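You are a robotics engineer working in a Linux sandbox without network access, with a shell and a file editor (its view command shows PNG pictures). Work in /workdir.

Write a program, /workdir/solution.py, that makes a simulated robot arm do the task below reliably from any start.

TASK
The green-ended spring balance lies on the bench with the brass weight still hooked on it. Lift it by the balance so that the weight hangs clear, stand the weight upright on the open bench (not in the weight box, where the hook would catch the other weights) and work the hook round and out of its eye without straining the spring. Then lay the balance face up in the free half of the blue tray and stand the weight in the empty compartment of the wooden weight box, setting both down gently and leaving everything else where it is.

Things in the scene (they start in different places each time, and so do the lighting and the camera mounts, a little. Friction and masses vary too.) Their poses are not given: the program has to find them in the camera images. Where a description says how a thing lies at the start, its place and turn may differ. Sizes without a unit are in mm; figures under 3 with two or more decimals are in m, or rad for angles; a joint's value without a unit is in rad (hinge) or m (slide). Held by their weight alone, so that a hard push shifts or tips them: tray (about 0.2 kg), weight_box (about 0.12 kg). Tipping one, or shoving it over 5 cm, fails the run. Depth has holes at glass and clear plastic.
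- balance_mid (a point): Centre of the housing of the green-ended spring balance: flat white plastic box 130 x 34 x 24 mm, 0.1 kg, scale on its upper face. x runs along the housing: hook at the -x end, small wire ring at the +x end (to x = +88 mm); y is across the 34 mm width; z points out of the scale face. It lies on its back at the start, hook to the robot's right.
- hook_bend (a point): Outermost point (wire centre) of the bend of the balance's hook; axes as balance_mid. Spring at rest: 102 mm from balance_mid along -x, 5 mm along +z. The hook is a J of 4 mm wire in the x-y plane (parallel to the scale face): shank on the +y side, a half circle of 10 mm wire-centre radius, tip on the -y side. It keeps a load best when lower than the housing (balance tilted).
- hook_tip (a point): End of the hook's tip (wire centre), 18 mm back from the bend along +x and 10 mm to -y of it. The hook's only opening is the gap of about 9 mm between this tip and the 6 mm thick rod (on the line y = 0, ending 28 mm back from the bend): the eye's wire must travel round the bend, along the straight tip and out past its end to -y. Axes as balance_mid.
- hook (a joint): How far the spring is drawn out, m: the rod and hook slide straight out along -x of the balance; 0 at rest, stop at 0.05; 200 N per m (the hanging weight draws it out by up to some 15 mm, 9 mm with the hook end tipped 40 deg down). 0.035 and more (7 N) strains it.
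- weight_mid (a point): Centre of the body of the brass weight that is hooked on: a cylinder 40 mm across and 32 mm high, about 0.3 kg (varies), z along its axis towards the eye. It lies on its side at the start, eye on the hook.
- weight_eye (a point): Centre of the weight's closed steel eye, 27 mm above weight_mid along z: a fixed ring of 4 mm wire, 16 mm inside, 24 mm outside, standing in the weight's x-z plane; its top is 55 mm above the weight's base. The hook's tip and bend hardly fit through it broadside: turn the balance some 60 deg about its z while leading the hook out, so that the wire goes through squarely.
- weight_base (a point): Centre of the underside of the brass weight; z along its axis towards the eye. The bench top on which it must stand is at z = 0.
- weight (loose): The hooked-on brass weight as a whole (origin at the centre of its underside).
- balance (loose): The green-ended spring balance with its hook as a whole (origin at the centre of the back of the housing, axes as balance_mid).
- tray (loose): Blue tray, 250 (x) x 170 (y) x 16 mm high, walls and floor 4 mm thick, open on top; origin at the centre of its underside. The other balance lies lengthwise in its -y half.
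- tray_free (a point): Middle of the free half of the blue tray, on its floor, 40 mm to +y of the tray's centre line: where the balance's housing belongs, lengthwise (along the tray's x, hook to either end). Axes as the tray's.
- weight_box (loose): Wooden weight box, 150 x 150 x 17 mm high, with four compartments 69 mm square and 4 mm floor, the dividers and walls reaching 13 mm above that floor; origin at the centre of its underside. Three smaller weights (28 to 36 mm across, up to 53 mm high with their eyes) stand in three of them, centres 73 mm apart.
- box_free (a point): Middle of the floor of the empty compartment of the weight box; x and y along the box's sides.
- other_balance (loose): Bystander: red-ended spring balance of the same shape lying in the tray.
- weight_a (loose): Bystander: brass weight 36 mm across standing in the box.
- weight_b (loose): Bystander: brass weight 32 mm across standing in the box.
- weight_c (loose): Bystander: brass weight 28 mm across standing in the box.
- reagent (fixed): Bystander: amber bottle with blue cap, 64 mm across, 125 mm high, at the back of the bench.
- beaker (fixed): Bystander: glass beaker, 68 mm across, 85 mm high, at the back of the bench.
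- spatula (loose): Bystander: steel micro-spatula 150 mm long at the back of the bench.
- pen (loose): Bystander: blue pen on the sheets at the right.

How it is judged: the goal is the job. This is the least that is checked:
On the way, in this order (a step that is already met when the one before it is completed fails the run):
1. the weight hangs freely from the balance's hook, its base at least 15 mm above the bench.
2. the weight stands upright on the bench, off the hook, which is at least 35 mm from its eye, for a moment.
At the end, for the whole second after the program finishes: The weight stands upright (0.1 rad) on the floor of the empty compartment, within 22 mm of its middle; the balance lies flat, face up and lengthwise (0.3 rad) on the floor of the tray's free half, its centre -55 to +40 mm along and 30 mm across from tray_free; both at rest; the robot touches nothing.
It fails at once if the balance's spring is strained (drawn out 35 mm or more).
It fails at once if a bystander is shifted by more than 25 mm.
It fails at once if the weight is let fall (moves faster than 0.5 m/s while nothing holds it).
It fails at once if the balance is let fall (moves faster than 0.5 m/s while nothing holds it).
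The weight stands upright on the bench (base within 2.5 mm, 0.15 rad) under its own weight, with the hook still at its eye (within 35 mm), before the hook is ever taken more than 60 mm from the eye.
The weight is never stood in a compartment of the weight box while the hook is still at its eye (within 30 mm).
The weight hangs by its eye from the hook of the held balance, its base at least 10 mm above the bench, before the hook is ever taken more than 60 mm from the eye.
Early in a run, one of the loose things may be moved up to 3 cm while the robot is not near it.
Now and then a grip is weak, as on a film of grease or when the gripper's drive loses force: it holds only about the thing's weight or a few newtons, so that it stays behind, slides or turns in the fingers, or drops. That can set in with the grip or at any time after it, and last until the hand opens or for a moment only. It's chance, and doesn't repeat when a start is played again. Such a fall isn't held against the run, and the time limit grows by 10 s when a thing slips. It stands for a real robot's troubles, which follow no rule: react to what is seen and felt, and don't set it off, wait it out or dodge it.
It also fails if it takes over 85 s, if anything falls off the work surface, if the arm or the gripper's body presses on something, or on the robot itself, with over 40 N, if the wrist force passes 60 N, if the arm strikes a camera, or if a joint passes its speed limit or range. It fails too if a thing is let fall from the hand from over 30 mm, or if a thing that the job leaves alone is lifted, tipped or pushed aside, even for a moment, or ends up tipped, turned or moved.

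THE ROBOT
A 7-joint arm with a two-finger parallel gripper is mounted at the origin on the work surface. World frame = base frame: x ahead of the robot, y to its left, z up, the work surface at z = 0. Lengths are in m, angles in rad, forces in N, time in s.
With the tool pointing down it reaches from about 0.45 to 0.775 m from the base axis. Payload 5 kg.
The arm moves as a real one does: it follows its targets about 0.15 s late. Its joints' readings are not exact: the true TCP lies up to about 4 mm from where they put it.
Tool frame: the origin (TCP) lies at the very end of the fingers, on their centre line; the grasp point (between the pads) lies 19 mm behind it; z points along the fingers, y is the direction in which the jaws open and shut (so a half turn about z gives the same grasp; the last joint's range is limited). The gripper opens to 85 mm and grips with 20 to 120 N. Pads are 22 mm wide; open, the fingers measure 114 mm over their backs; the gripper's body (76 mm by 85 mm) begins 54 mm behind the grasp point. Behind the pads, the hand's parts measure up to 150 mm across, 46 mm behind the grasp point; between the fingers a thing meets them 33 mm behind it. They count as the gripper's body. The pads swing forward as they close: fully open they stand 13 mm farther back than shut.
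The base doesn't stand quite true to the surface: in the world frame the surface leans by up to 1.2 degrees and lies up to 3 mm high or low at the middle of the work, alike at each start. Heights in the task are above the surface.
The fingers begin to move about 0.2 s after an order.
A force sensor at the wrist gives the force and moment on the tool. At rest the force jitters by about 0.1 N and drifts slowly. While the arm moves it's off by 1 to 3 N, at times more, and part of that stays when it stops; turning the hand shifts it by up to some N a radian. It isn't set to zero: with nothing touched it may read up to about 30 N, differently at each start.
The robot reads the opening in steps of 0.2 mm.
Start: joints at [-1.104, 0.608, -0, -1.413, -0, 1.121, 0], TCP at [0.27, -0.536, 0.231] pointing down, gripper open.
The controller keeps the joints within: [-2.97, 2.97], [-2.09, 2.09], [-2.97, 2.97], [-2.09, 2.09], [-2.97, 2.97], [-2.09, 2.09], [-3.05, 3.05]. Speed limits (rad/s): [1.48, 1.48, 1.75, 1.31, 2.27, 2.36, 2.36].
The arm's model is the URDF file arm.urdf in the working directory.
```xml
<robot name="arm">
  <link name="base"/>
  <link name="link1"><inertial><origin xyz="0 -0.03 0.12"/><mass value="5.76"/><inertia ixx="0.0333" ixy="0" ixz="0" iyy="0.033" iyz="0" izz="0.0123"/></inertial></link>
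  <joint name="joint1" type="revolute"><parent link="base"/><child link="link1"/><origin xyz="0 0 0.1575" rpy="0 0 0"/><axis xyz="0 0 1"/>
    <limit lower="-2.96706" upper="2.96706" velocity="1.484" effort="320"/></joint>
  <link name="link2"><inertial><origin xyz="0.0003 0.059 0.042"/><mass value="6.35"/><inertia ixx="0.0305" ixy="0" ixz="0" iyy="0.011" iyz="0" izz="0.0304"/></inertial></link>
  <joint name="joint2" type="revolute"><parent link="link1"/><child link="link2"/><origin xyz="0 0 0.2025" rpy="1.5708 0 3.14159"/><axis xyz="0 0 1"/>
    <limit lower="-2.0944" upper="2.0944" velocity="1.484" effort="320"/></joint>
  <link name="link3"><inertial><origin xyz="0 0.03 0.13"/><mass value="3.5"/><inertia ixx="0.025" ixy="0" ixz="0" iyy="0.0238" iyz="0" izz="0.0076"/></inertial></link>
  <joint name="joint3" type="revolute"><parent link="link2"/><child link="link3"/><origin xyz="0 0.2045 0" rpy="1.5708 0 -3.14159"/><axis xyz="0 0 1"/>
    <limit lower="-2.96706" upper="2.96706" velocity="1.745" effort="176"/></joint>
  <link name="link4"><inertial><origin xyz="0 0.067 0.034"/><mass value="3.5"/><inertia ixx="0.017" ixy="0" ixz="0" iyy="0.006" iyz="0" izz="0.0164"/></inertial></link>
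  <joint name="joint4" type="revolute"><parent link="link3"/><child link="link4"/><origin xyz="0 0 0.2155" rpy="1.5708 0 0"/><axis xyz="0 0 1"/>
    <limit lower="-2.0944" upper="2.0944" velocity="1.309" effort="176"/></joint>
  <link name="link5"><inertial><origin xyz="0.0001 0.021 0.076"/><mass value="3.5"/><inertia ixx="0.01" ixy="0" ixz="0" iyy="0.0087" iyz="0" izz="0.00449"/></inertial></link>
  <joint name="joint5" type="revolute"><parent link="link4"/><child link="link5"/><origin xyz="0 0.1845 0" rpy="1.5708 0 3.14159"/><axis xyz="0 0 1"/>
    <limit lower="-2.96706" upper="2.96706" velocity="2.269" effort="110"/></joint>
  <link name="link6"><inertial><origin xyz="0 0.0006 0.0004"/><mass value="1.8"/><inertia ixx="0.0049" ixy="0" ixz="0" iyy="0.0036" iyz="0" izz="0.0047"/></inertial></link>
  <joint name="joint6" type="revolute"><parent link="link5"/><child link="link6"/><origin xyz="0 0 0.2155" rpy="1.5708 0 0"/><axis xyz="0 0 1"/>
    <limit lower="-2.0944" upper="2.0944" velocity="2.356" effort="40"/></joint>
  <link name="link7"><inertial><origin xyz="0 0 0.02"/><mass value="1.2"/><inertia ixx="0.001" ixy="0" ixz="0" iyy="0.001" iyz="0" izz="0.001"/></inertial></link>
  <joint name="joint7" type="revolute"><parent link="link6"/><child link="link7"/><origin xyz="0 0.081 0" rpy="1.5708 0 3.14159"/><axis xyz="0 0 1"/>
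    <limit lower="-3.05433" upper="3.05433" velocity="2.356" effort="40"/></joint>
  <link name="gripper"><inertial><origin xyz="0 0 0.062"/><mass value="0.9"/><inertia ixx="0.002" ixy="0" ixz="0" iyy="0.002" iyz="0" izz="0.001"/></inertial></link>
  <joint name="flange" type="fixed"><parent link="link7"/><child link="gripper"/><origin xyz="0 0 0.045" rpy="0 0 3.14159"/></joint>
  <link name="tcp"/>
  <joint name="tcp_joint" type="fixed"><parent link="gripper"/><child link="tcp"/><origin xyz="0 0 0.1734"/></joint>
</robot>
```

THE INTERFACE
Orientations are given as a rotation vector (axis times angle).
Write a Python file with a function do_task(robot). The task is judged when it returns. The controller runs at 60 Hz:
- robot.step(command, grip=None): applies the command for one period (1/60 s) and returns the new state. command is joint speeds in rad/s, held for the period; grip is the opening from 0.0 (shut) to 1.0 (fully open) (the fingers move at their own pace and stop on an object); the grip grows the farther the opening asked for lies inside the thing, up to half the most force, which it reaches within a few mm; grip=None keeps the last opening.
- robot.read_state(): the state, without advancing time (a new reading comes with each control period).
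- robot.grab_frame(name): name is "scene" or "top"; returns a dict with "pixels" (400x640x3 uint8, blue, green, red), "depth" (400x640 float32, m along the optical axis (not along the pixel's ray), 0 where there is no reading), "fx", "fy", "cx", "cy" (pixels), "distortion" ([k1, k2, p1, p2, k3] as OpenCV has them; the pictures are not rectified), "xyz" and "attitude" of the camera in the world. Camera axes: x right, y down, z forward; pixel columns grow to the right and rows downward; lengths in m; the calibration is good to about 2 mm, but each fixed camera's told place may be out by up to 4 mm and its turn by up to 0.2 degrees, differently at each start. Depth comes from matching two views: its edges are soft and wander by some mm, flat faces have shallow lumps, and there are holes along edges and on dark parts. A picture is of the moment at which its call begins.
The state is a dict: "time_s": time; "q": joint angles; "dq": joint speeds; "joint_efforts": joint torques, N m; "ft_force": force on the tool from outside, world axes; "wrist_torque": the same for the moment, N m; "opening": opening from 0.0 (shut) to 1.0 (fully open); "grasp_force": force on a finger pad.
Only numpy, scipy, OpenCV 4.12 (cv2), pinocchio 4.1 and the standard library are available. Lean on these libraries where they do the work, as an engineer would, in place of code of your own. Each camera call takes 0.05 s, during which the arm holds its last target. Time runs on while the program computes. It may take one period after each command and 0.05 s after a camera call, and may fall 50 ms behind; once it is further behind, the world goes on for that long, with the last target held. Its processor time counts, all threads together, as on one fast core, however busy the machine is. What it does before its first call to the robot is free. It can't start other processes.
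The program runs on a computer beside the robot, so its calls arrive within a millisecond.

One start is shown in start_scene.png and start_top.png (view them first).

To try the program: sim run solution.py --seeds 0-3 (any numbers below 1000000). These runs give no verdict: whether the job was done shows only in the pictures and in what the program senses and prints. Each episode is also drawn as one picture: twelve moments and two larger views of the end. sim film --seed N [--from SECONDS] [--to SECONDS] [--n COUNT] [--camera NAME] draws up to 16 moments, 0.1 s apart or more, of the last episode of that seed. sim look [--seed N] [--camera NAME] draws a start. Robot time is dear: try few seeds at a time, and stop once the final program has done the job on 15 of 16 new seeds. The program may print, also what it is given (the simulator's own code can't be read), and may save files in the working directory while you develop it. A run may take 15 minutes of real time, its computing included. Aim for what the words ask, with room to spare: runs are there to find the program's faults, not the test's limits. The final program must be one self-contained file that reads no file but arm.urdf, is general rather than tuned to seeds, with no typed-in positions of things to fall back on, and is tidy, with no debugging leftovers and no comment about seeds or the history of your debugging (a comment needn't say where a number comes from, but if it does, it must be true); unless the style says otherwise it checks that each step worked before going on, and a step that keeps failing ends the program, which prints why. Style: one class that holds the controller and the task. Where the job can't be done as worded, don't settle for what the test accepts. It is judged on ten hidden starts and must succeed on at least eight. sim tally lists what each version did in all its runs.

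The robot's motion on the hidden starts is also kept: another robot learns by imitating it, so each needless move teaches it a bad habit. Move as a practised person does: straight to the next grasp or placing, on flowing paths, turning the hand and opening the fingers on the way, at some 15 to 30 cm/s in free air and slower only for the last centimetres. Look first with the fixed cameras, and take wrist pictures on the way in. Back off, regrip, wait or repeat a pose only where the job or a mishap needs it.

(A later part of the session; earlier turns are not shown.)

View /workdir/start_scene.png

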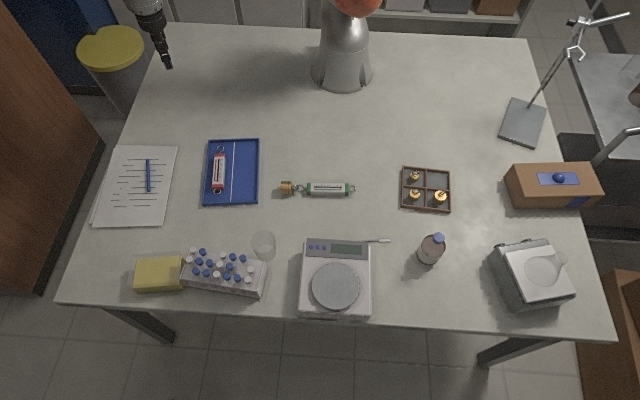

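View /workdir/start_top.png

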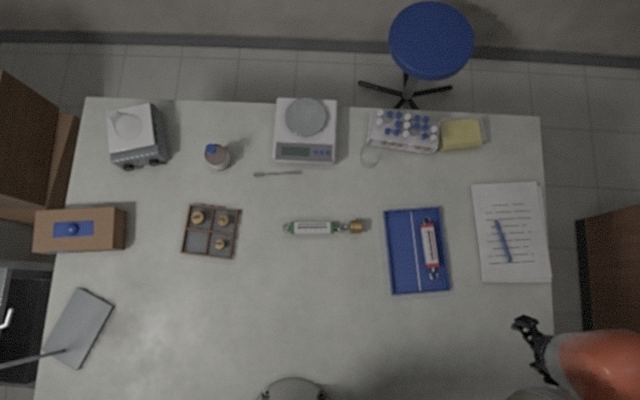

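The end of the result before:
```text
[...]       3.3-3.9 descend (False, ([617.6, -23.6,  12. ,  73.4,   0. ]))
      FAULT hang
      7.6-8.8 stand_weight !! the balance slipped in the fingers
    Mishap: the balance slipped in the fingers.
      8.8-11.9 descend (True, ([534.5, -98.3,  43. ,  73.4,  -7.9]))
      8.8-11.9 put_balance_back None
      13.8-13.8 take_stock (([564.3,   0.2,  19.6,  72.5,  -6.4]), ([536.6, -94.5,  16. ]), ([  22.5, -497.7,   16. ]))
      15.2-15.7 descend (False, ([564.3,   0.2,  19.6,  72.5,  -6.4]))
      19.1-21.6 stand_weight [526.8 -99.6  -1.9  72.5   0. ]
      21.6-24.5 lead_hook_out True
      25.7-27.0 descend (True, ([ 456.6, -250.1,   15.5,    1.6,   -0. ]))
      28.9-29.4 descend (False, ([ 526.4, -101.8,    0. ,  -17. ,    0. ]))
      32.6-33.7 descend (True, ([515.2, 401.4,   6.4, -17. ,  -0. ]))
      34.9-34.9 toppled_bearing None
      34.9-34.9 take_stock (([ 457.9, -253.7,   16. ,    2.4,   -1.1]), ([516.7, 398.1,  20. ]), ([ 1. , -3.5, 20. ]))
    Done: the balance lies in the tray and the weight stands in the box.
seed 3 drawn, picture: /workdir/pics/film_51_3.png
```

```bash
cd /workdir; python3 -c "
import pickle;L=pickle.load(open('data/r11.pkl','rb'))['log'];m=(L[:,0]>4.2)&(L[:,0]<5.1);print(L[m,15].round(0))"; awk 'length>120{print NR}' solution.py; sim run solution.py --seeds 100-103; sim run solution.py --seeds 104-107
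```

```text
[ 0.  0.  0.  0.  7. 39. 59. 59. 59. 59. 59. 59. 60. 60. 60. 59. 48. 24.
 13.  9.  5.  5.  4.  4.  4.  4.  3.  3.  3.  3.  3.  3.  3.  3.  2.  2.
  2.  2.  2.  2.  1.  0.  0.  0.  0.  0.  0.  0.  0.  0.]
seed 100: ran (26.05 s, 0.23 s of it while the program computed)
  peaks (forces smoothed over 0.04 s; joint_speed as a share of its limit): {'wrist_N': 15.47, 'joint_speed': 0.54}
  printed:
    Done: the balance lies in the tray and the weight stands in the box.
seed 101: ran (24.66 s, 0.24 s of it while the program computed)
  peaks (forces smoothed over 0.04 s; joint_speed as a share of its limit): {'wrist_N': 23.17, 'joint_speed': 0.69}
  printed:
    Done: the balance lies in the tray and the weight stands in the box.
seed 102: ran (24.42 s, 0.27 s of it while the program computed)
  peaks (forces smoothed over 0.04 s; joint_speed as a share of its limit): {'wrist_N': 17.75, 'joint_speed': 0.69}
  printed:
    Done: the balance lies in the tray and the weight stands in the box.
seed 103: ran (24.12 s, 0.24 s of it while the program computed)
  peaks (forces smoothed over 0.04 s; joint_speed as a share of its limit): {'wrist_N': 13.12, 'joint_speed': 0.47}
  printed:
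    Done: the balance lies in the tray and the weight stands in the box.
seed 100 drawn, picture: /workdir/pics/film_55_100.png
seed 101 drawn, picture: /workdir/pics/film_55_101.png
seed 102 drawn, picture: /workdir/pics/film_55_102.png
seed 103 drawn, picture: /workdir/pics/film_55_103.png
4 run
seed 104: ran (33.77 s, 0.23 s of it while the program computed)
  peaks (forces smoothed over 0.04 s; joint_speed as a share of its limit): {'wrist_N': 13.0, 'joint_speed': 0.71}
  printed:
    Mishap: the balance slipped in the fingers.
    Done: the balance lies in the tray and the weight stands in the box.
seed 105: ran (24.54 s, 0.24 s of it while the program computed)
  peaks (forces smoothed over 0.04 s; joint_speed as a share of its limit): {'wrist_N': 13.99, 'joint_speed': 0.71}
  printed:
    Done: the balance lies in the tray and the weight stands in the box.
seed 106: ran (24.42 s, 0.23 s of it while the program computed)
  peaks (forces smoothed over 0.04 s; joint_speed as a share of its limit): {'wrist_N': 25.39, 'joint_speed': 0.66}
  printed:
    Done: the balance lies in the tray and the weight stands in the box.
seed 107: ran (24.87 s, 0.29 s of it while the program computed)
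  peaks (forces smoothed over 0.04 s; joint_speed as a share of its limit): {'wrist_N': 14.21, 'joint_speed': 0.6}
  printed:
    Done: the balance lies in the tray and the weight stands in the box.
seed 104 drawn, picture: /workdir/pics/film_59_104.png
seed 105 drawn, picture: /workdir/pics/film_59_105.png
seed 106 drawn, picture: /workdir/pics/film_59_106.png
seed 107 drawn, picture: /workdir/pics/film_59_107.png
4 run
```

```bash
cd /workdir; sim run solution.py --seeds 108-111 | grep -v "printed\|drawn"; sim run solution.py --seeds 112-115 | grep -v "printed\|drawn"; python3 - <<'E'
import cv2,glob,numpy as np
r=[]
for k in range(100,116):
    im=cv2.imread(glob.glob('pics/film_*_%d.png'%k)[0]); c=im[675+110:675+290,600+140:600+520].copy(); c=cv2.resize(c,None,fx=2.5,fy=2.5,interpolation=cv2.INTER_CUBIC); cv2.putText(c,str(k),(5,25),0,.9,(0,255,255),2); r.append(c)
for j in (0,1): cv2.imwrite('pics/end%d.png'%j,np.vstack([np.hstack(r[i:i+2]) for i in range(8*j,8*j+8,2)]))
E
sim tally | tail -4
```

View /workdir/pics/end0.png

View /workdir/pics/end1.png

View /workdir/pics/film_59_104.png

```text
seed 108: ran (25.18 s, 0.22 s of it while the program computed)
  peaks (forces smoothed over 0.04 s; joint_speed as a share of its limit): {'wrist_N': 14.8, 'joint_speed': 0.57}
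    Done: the balance lies in the tray and the weight stands in the box.
seed 109: ran (25.04 s, 0.23 s of it while the program computed)
  peaks (forces smoothed over 0.04 s; joint_speed as a share of its limit): {'wrist_N': 16.3, 'joint_speed': 0.79}
    Done: the balance lies in the tray and the weight stands in the box.
seed 110: ran (25.52 s, 0.22 s of it while the program computed)
  peaks (forces smoothed over 0.04 s; joint_speed as a share of its limit): {'wrist_N': 11.9, 'joint_speed': 0.7}
    Done: the balance lies in the tray and the weight stands in the box.
seed 111: ran (26.42 s, 0.28 s of it while the program computed)
  peaks (forces smoothed over 0.04 s; joint_speed as a share of its limit): {'wrist_N': 15.76, 'joint_speed': 0.52}
    Done: the balance lies in the tray and the weight stands in the box.
4 run
seed 112: ran (24.55 s, 0.28 s of it while the program computed)
  peaks (forces smoothed over 0.04 s; joint_speed as a share of its limit): {'wrist_N': 18.87, 'joint_speed': 0.58}
    Done: the balance lies in the tray and the weight stands in the box.
seed 113: ran (23.65 s, 0.23 s of it while the program computed)
  peaks (forces smoothed over 0.04 s; joint_speed as a share of its limit): {'wrist_N': 13.65, 'joint_speed': 0.58}
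    Done: the balance lies in the tray and the weight stands in the box.
seed 114: ran (25.81 s, 0.24 s of it while the program computed)
  peaks (forces smoothed over 0.04 s; joint_speed as a share of its limit): {'wrist_N': 17.43, 'joint_speed': 0.47}
    Done: the balance lies in the tray and the weight stands in the box.
seed 115: ran (35.53 s, 0.29 s of it while the program computed)
  peaks (forces smoothed over 0.04 s; joint_speed as a share of its limit): {'wrist_N': 14.97, 'joint_speed': 0.43}
    Mishap: the load has left the fingers.
    Mishap: the load has left the fingers.
    Done: the balance lies in the tray and the weight stands in the box.
4 run
version 23, dev.py: 1 runs, on seeds 11; peak wrist force 15 N, highest fall 1 mm, largest shift of a thing to be left alone 0 mm
version 24, dev.py: 1 runs, on seeds 21; peak wrist force 18 N, highest fall 0 mm, largest shift of a thing to be left alone 0 mm
version 25, dev.py: 1 runs, on seeds 3; peak wrist force 15 N, highest fall 1 mm, largest shift of a thing to be left alone 0 mm
version 26, solution.py as it stands: 16 runs, on seeds 100-115; peak wrist force 25 N, highest fall 40 mm, largest shift of a thing to be left alone 0 mm
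```

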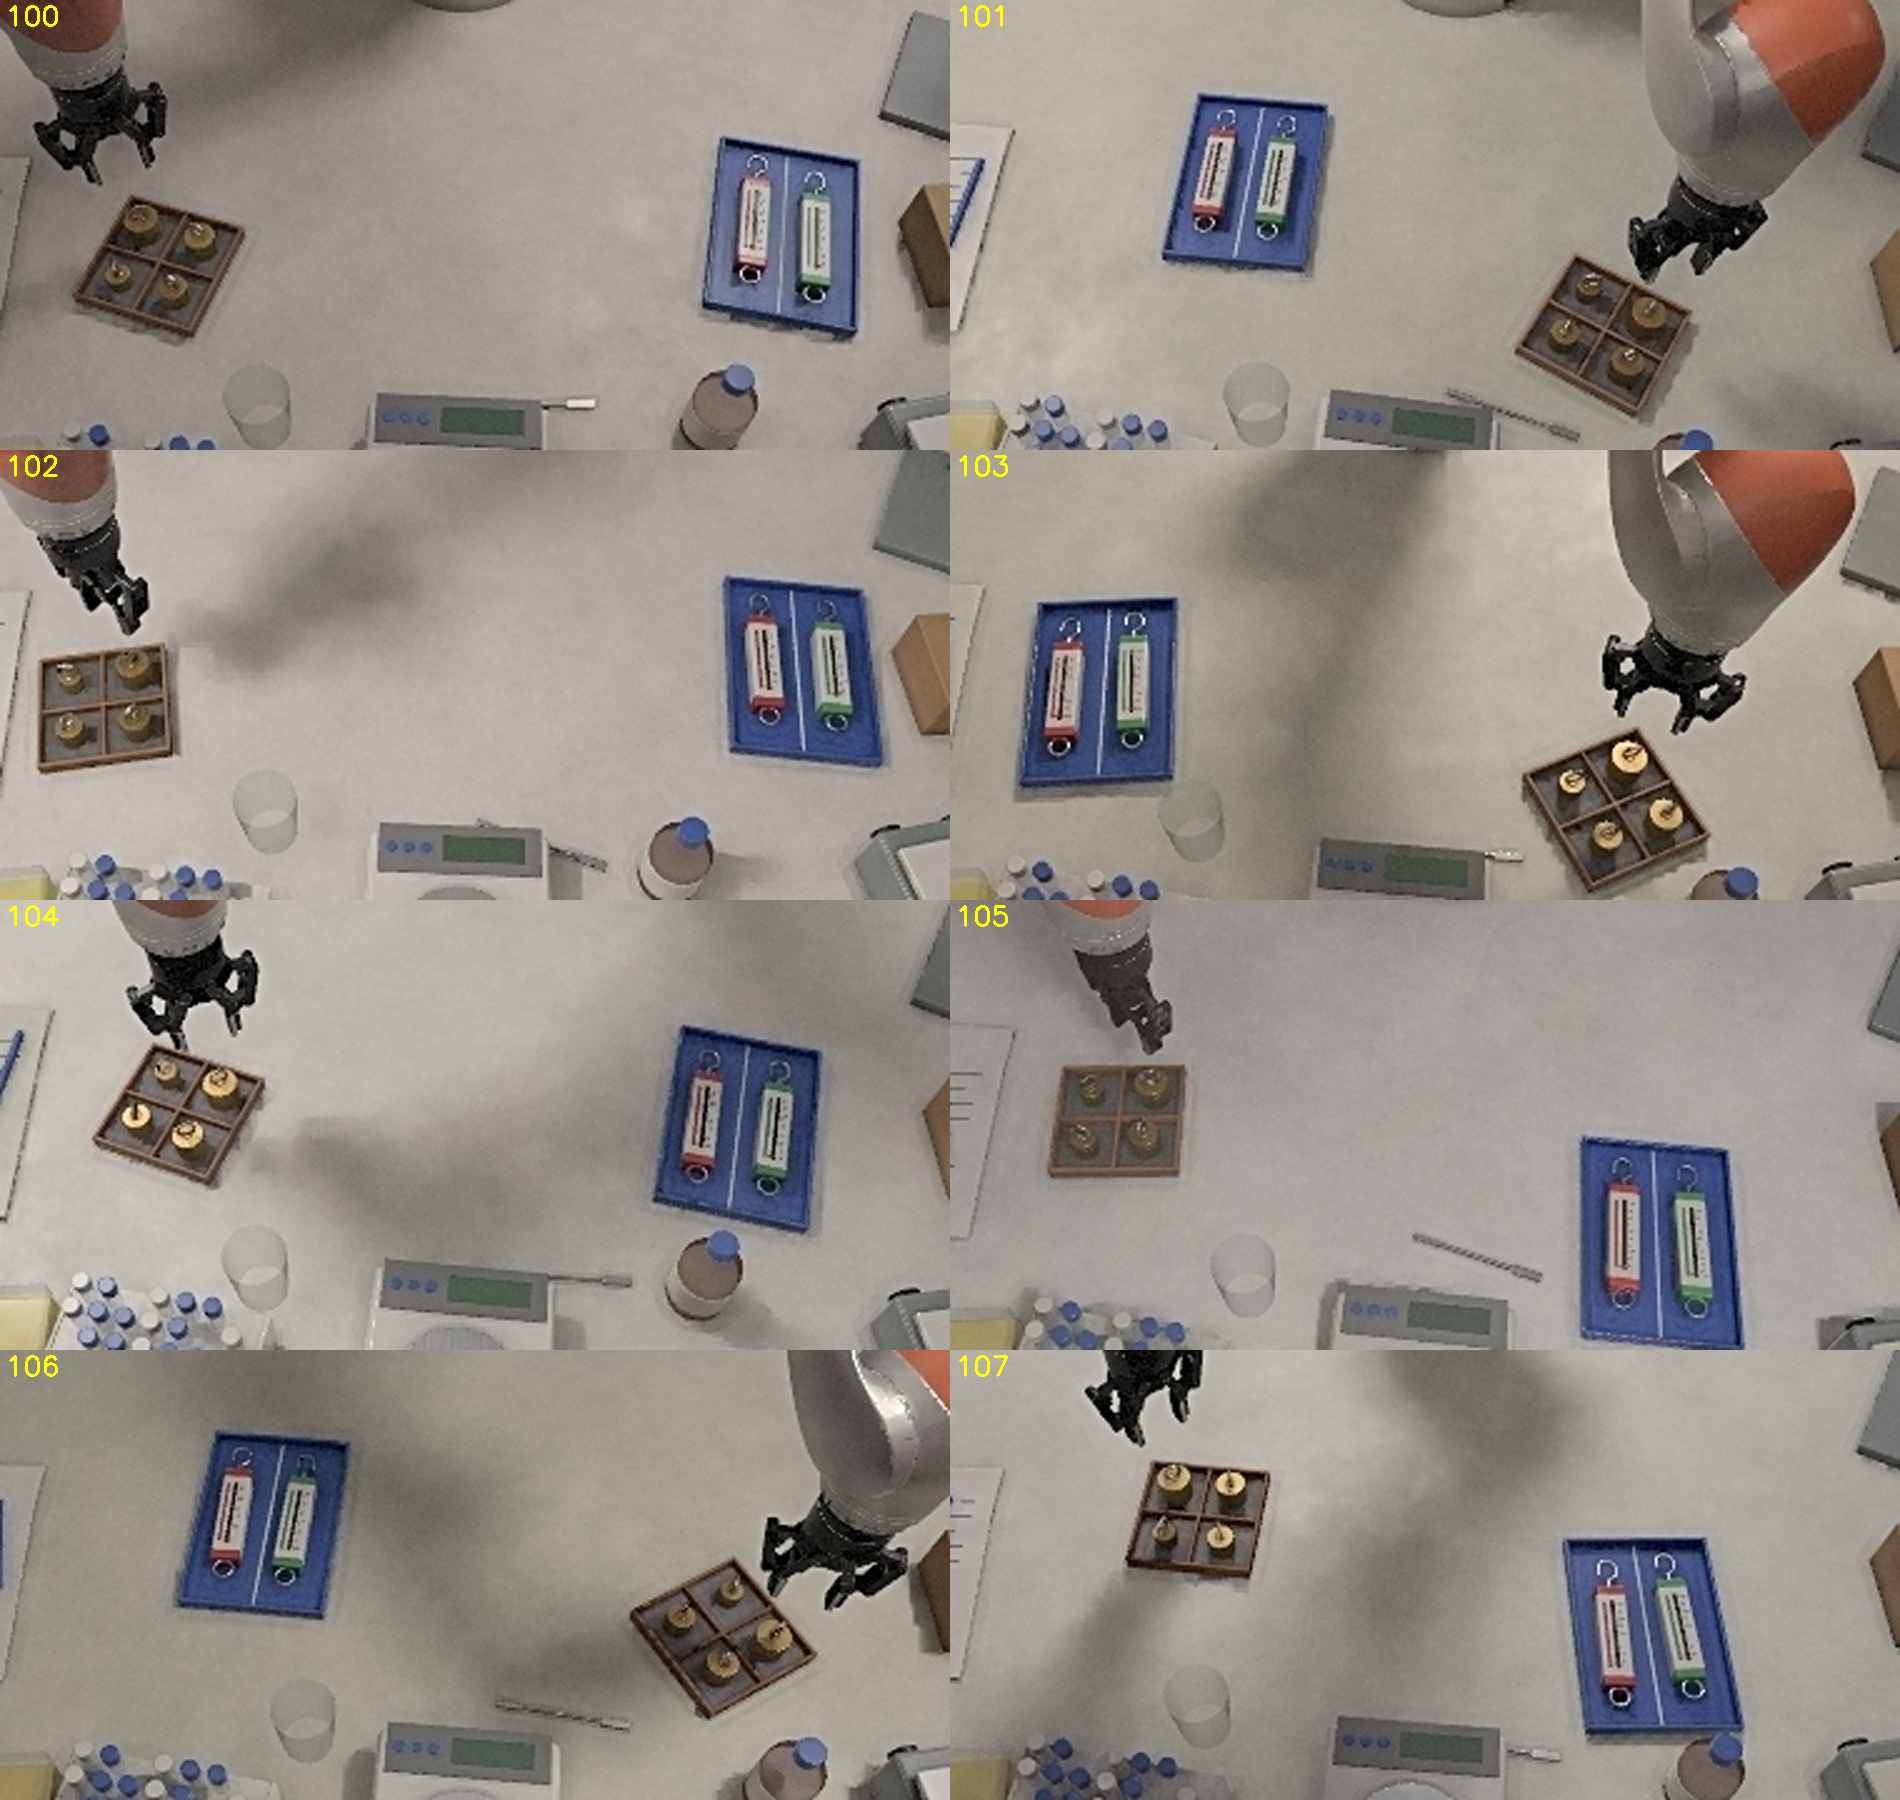

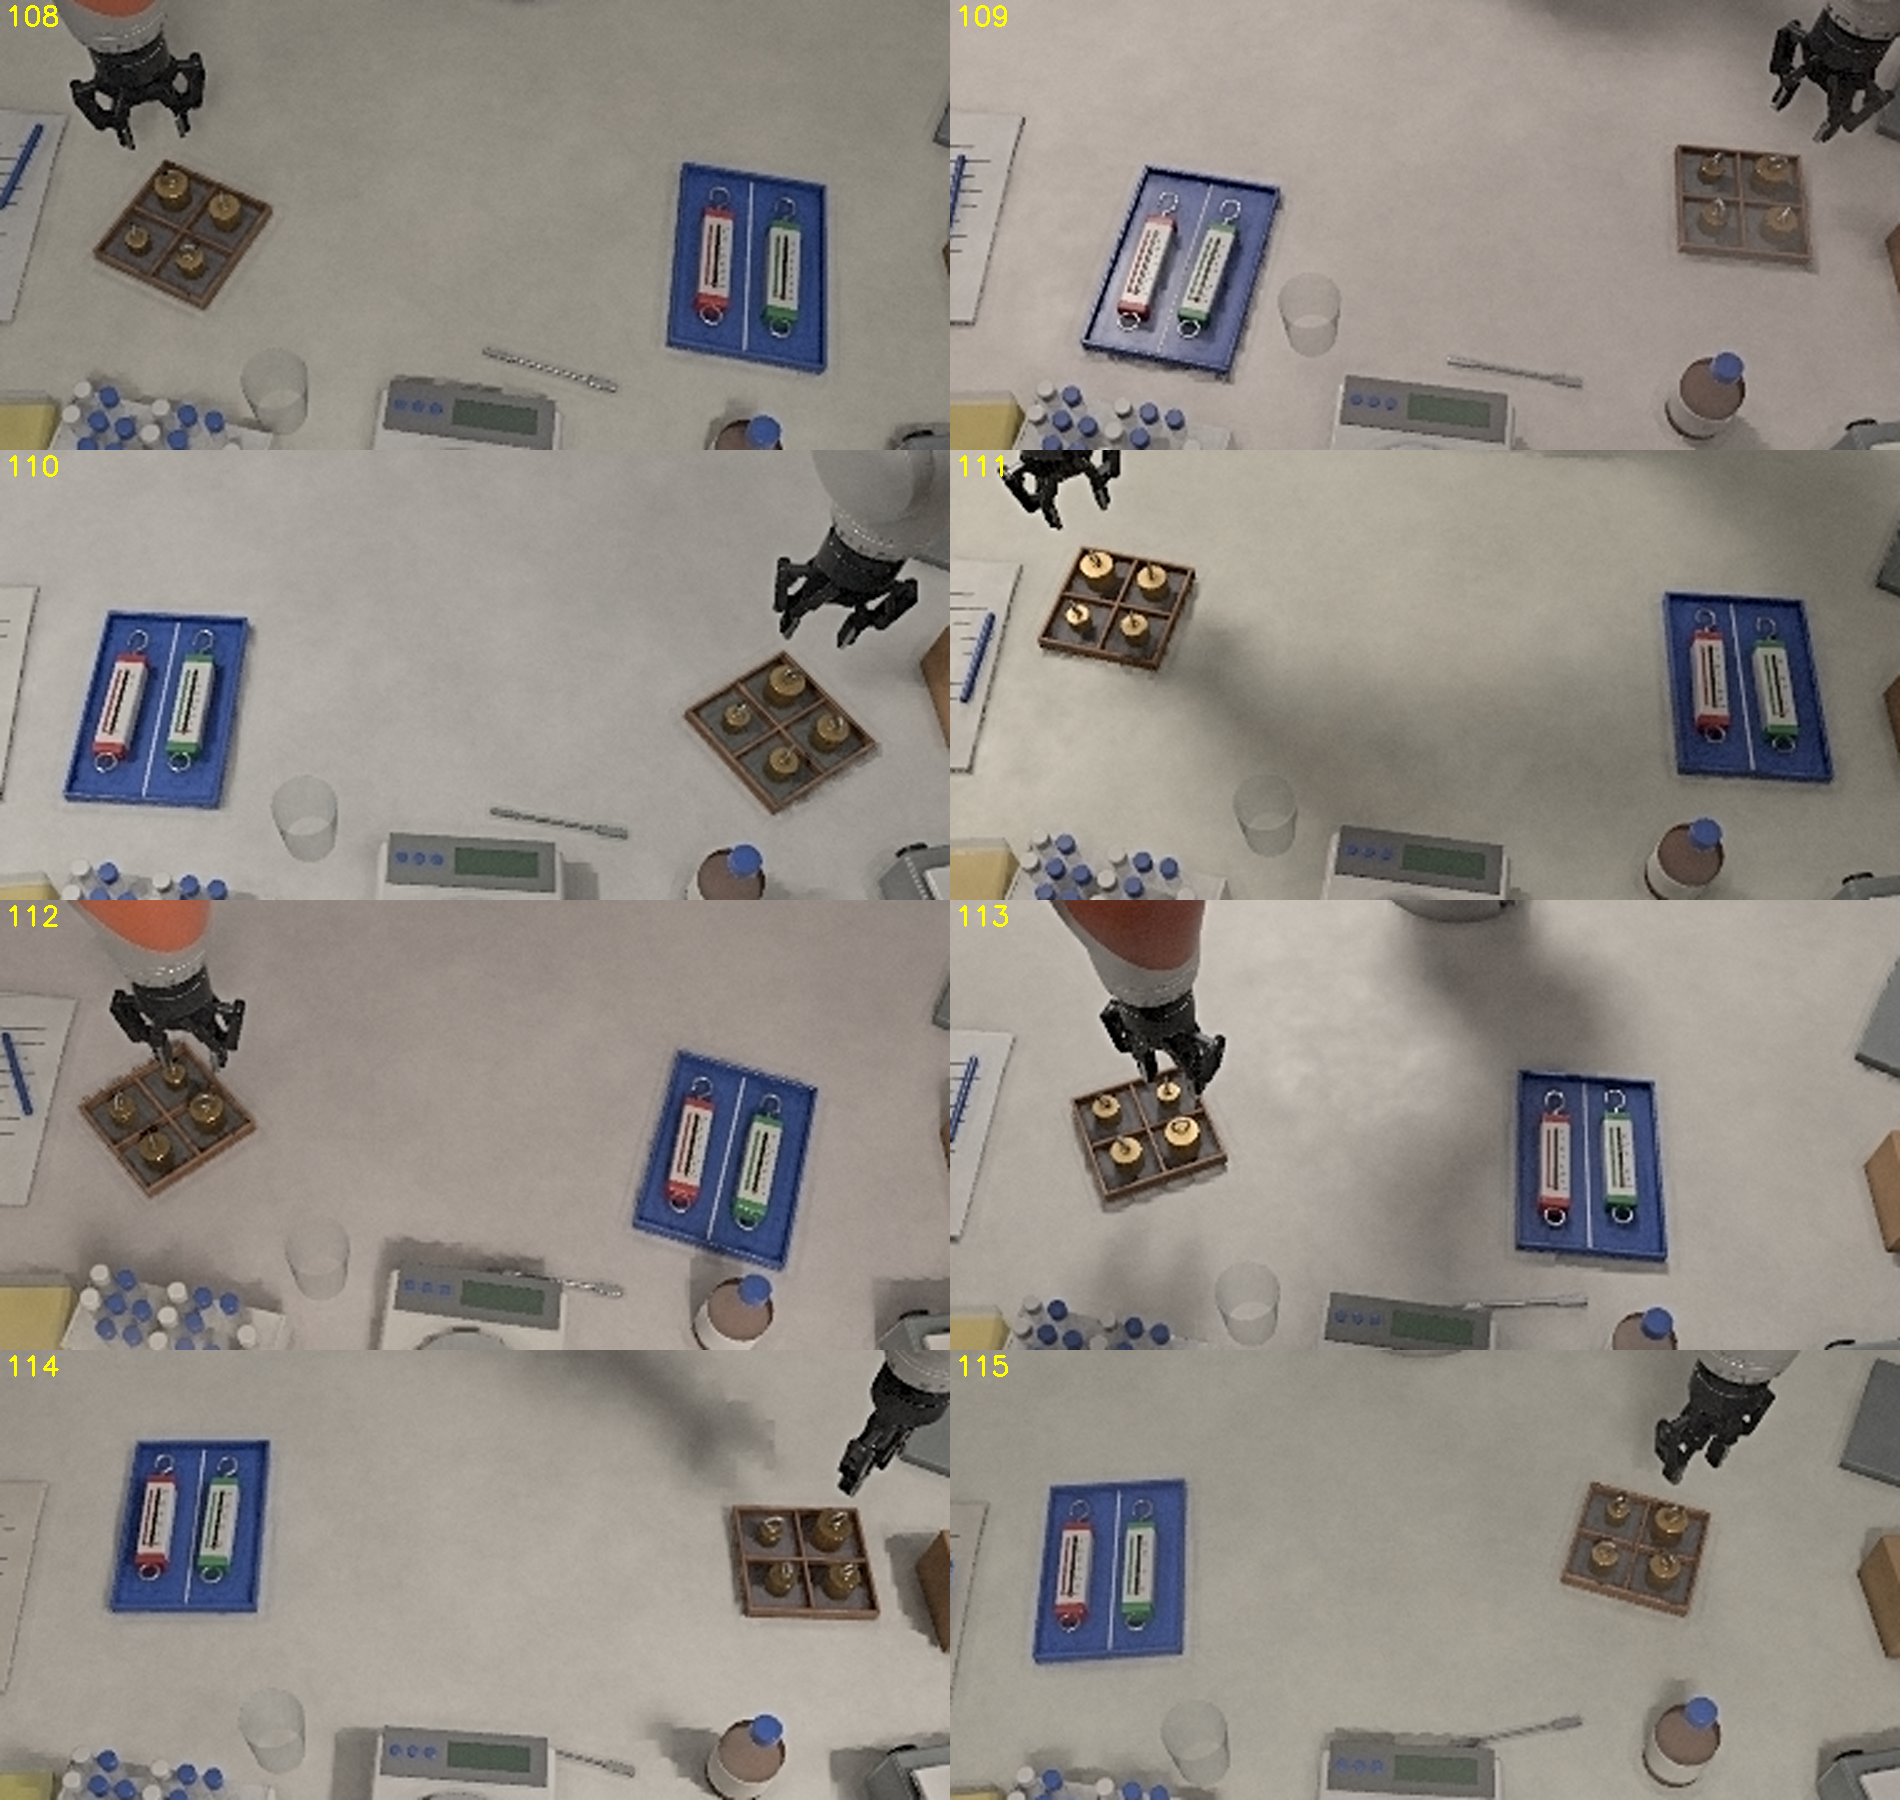

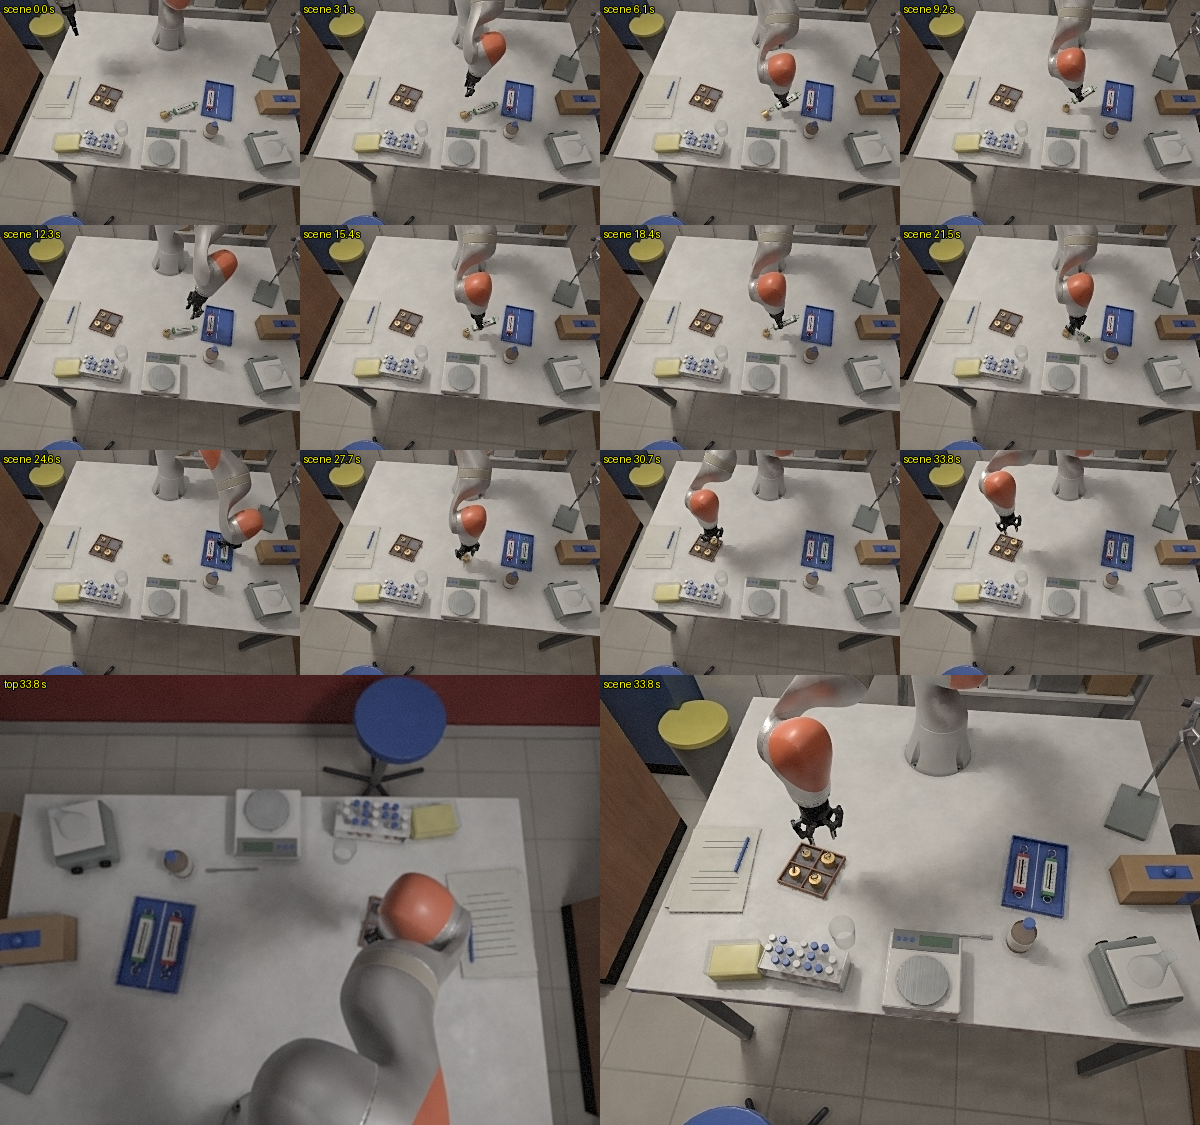

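```bash
cd /workdir; sim film --seed 104 --from 7.6 --to 12.1 --n 16; sim film --seed 115 --from 4 --to 34 --n 16; sim tally | cut -c1-170
```

```text
picture: /workdir/pics/part_2_104.png
picture: /workdir/pics/part_3_115.png
versions 1-14: 35 runs
version 15, dev.py: 1 runs, on seeds 5; peak wrist force 13 N, highest fall 26 mm, largest shift of a thing to be left alone 0 mm
version 16, dev.py: 1 runs, on seeds 7; peak wrist force 12 N, highest fall 46 mm, largest shift of a thing to be left alone 0 mm
version 17, dev.py: 1 runs, on seeds 2; peak wrist force 16 N, highest fall 1 mm, largest shift of a thing to be left alone 0 mm
version 18, dev.py: 1 runs, on seeds 4; peak wrist force 20 N, highest fall 0 mm, largest shift of a thing to be left alone 0 mm
version 19, dev.py: 1 runs, on seeds 7; peak wrist force 14 N, highest fall 40 mm, largest shift of a thing to be left alone 0 mm
version 20, dev.py: 1 runs, on seeds 9; peak wrist force 16 N, highest fall 1 mm, largest shift of a thing to be left alone 0 mm
version 21, dev.py: 1 runs, on seeds 12; peak wrist force 14 N, highest fall 53 mm, largest shift of a thing to be left alone 0 mm
version 22, dev.py: 6 runs, on seeds 20-25; peak wrist force 20 N, highest fall 1 mm, largest shift of a thing to be left alone 0 mm
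version 23, dev.py: 1 runs, on seeds 11; peak wrist force 15 N, highest fall 1 mm, largest shift of a thing to be left alone 0 mm
version 24, dev.py: 1 runs, on seeds 21; peak wrist force 18 N, highest fall 0 mm, largest shift of a thing to be left alone 0 mm
version 25, dev.py: 1 runs, on seeds 3; peak wrist force 15 N, highest fall 1 mm, largest shift of a thing to be left alone 0 mm
version 26, solution.py as it stands: 16 runs, on seeds 100-115; peak wrist force 25 N, highest fall 40 mm, largest shift of a thing to be left alone 0 mm
```

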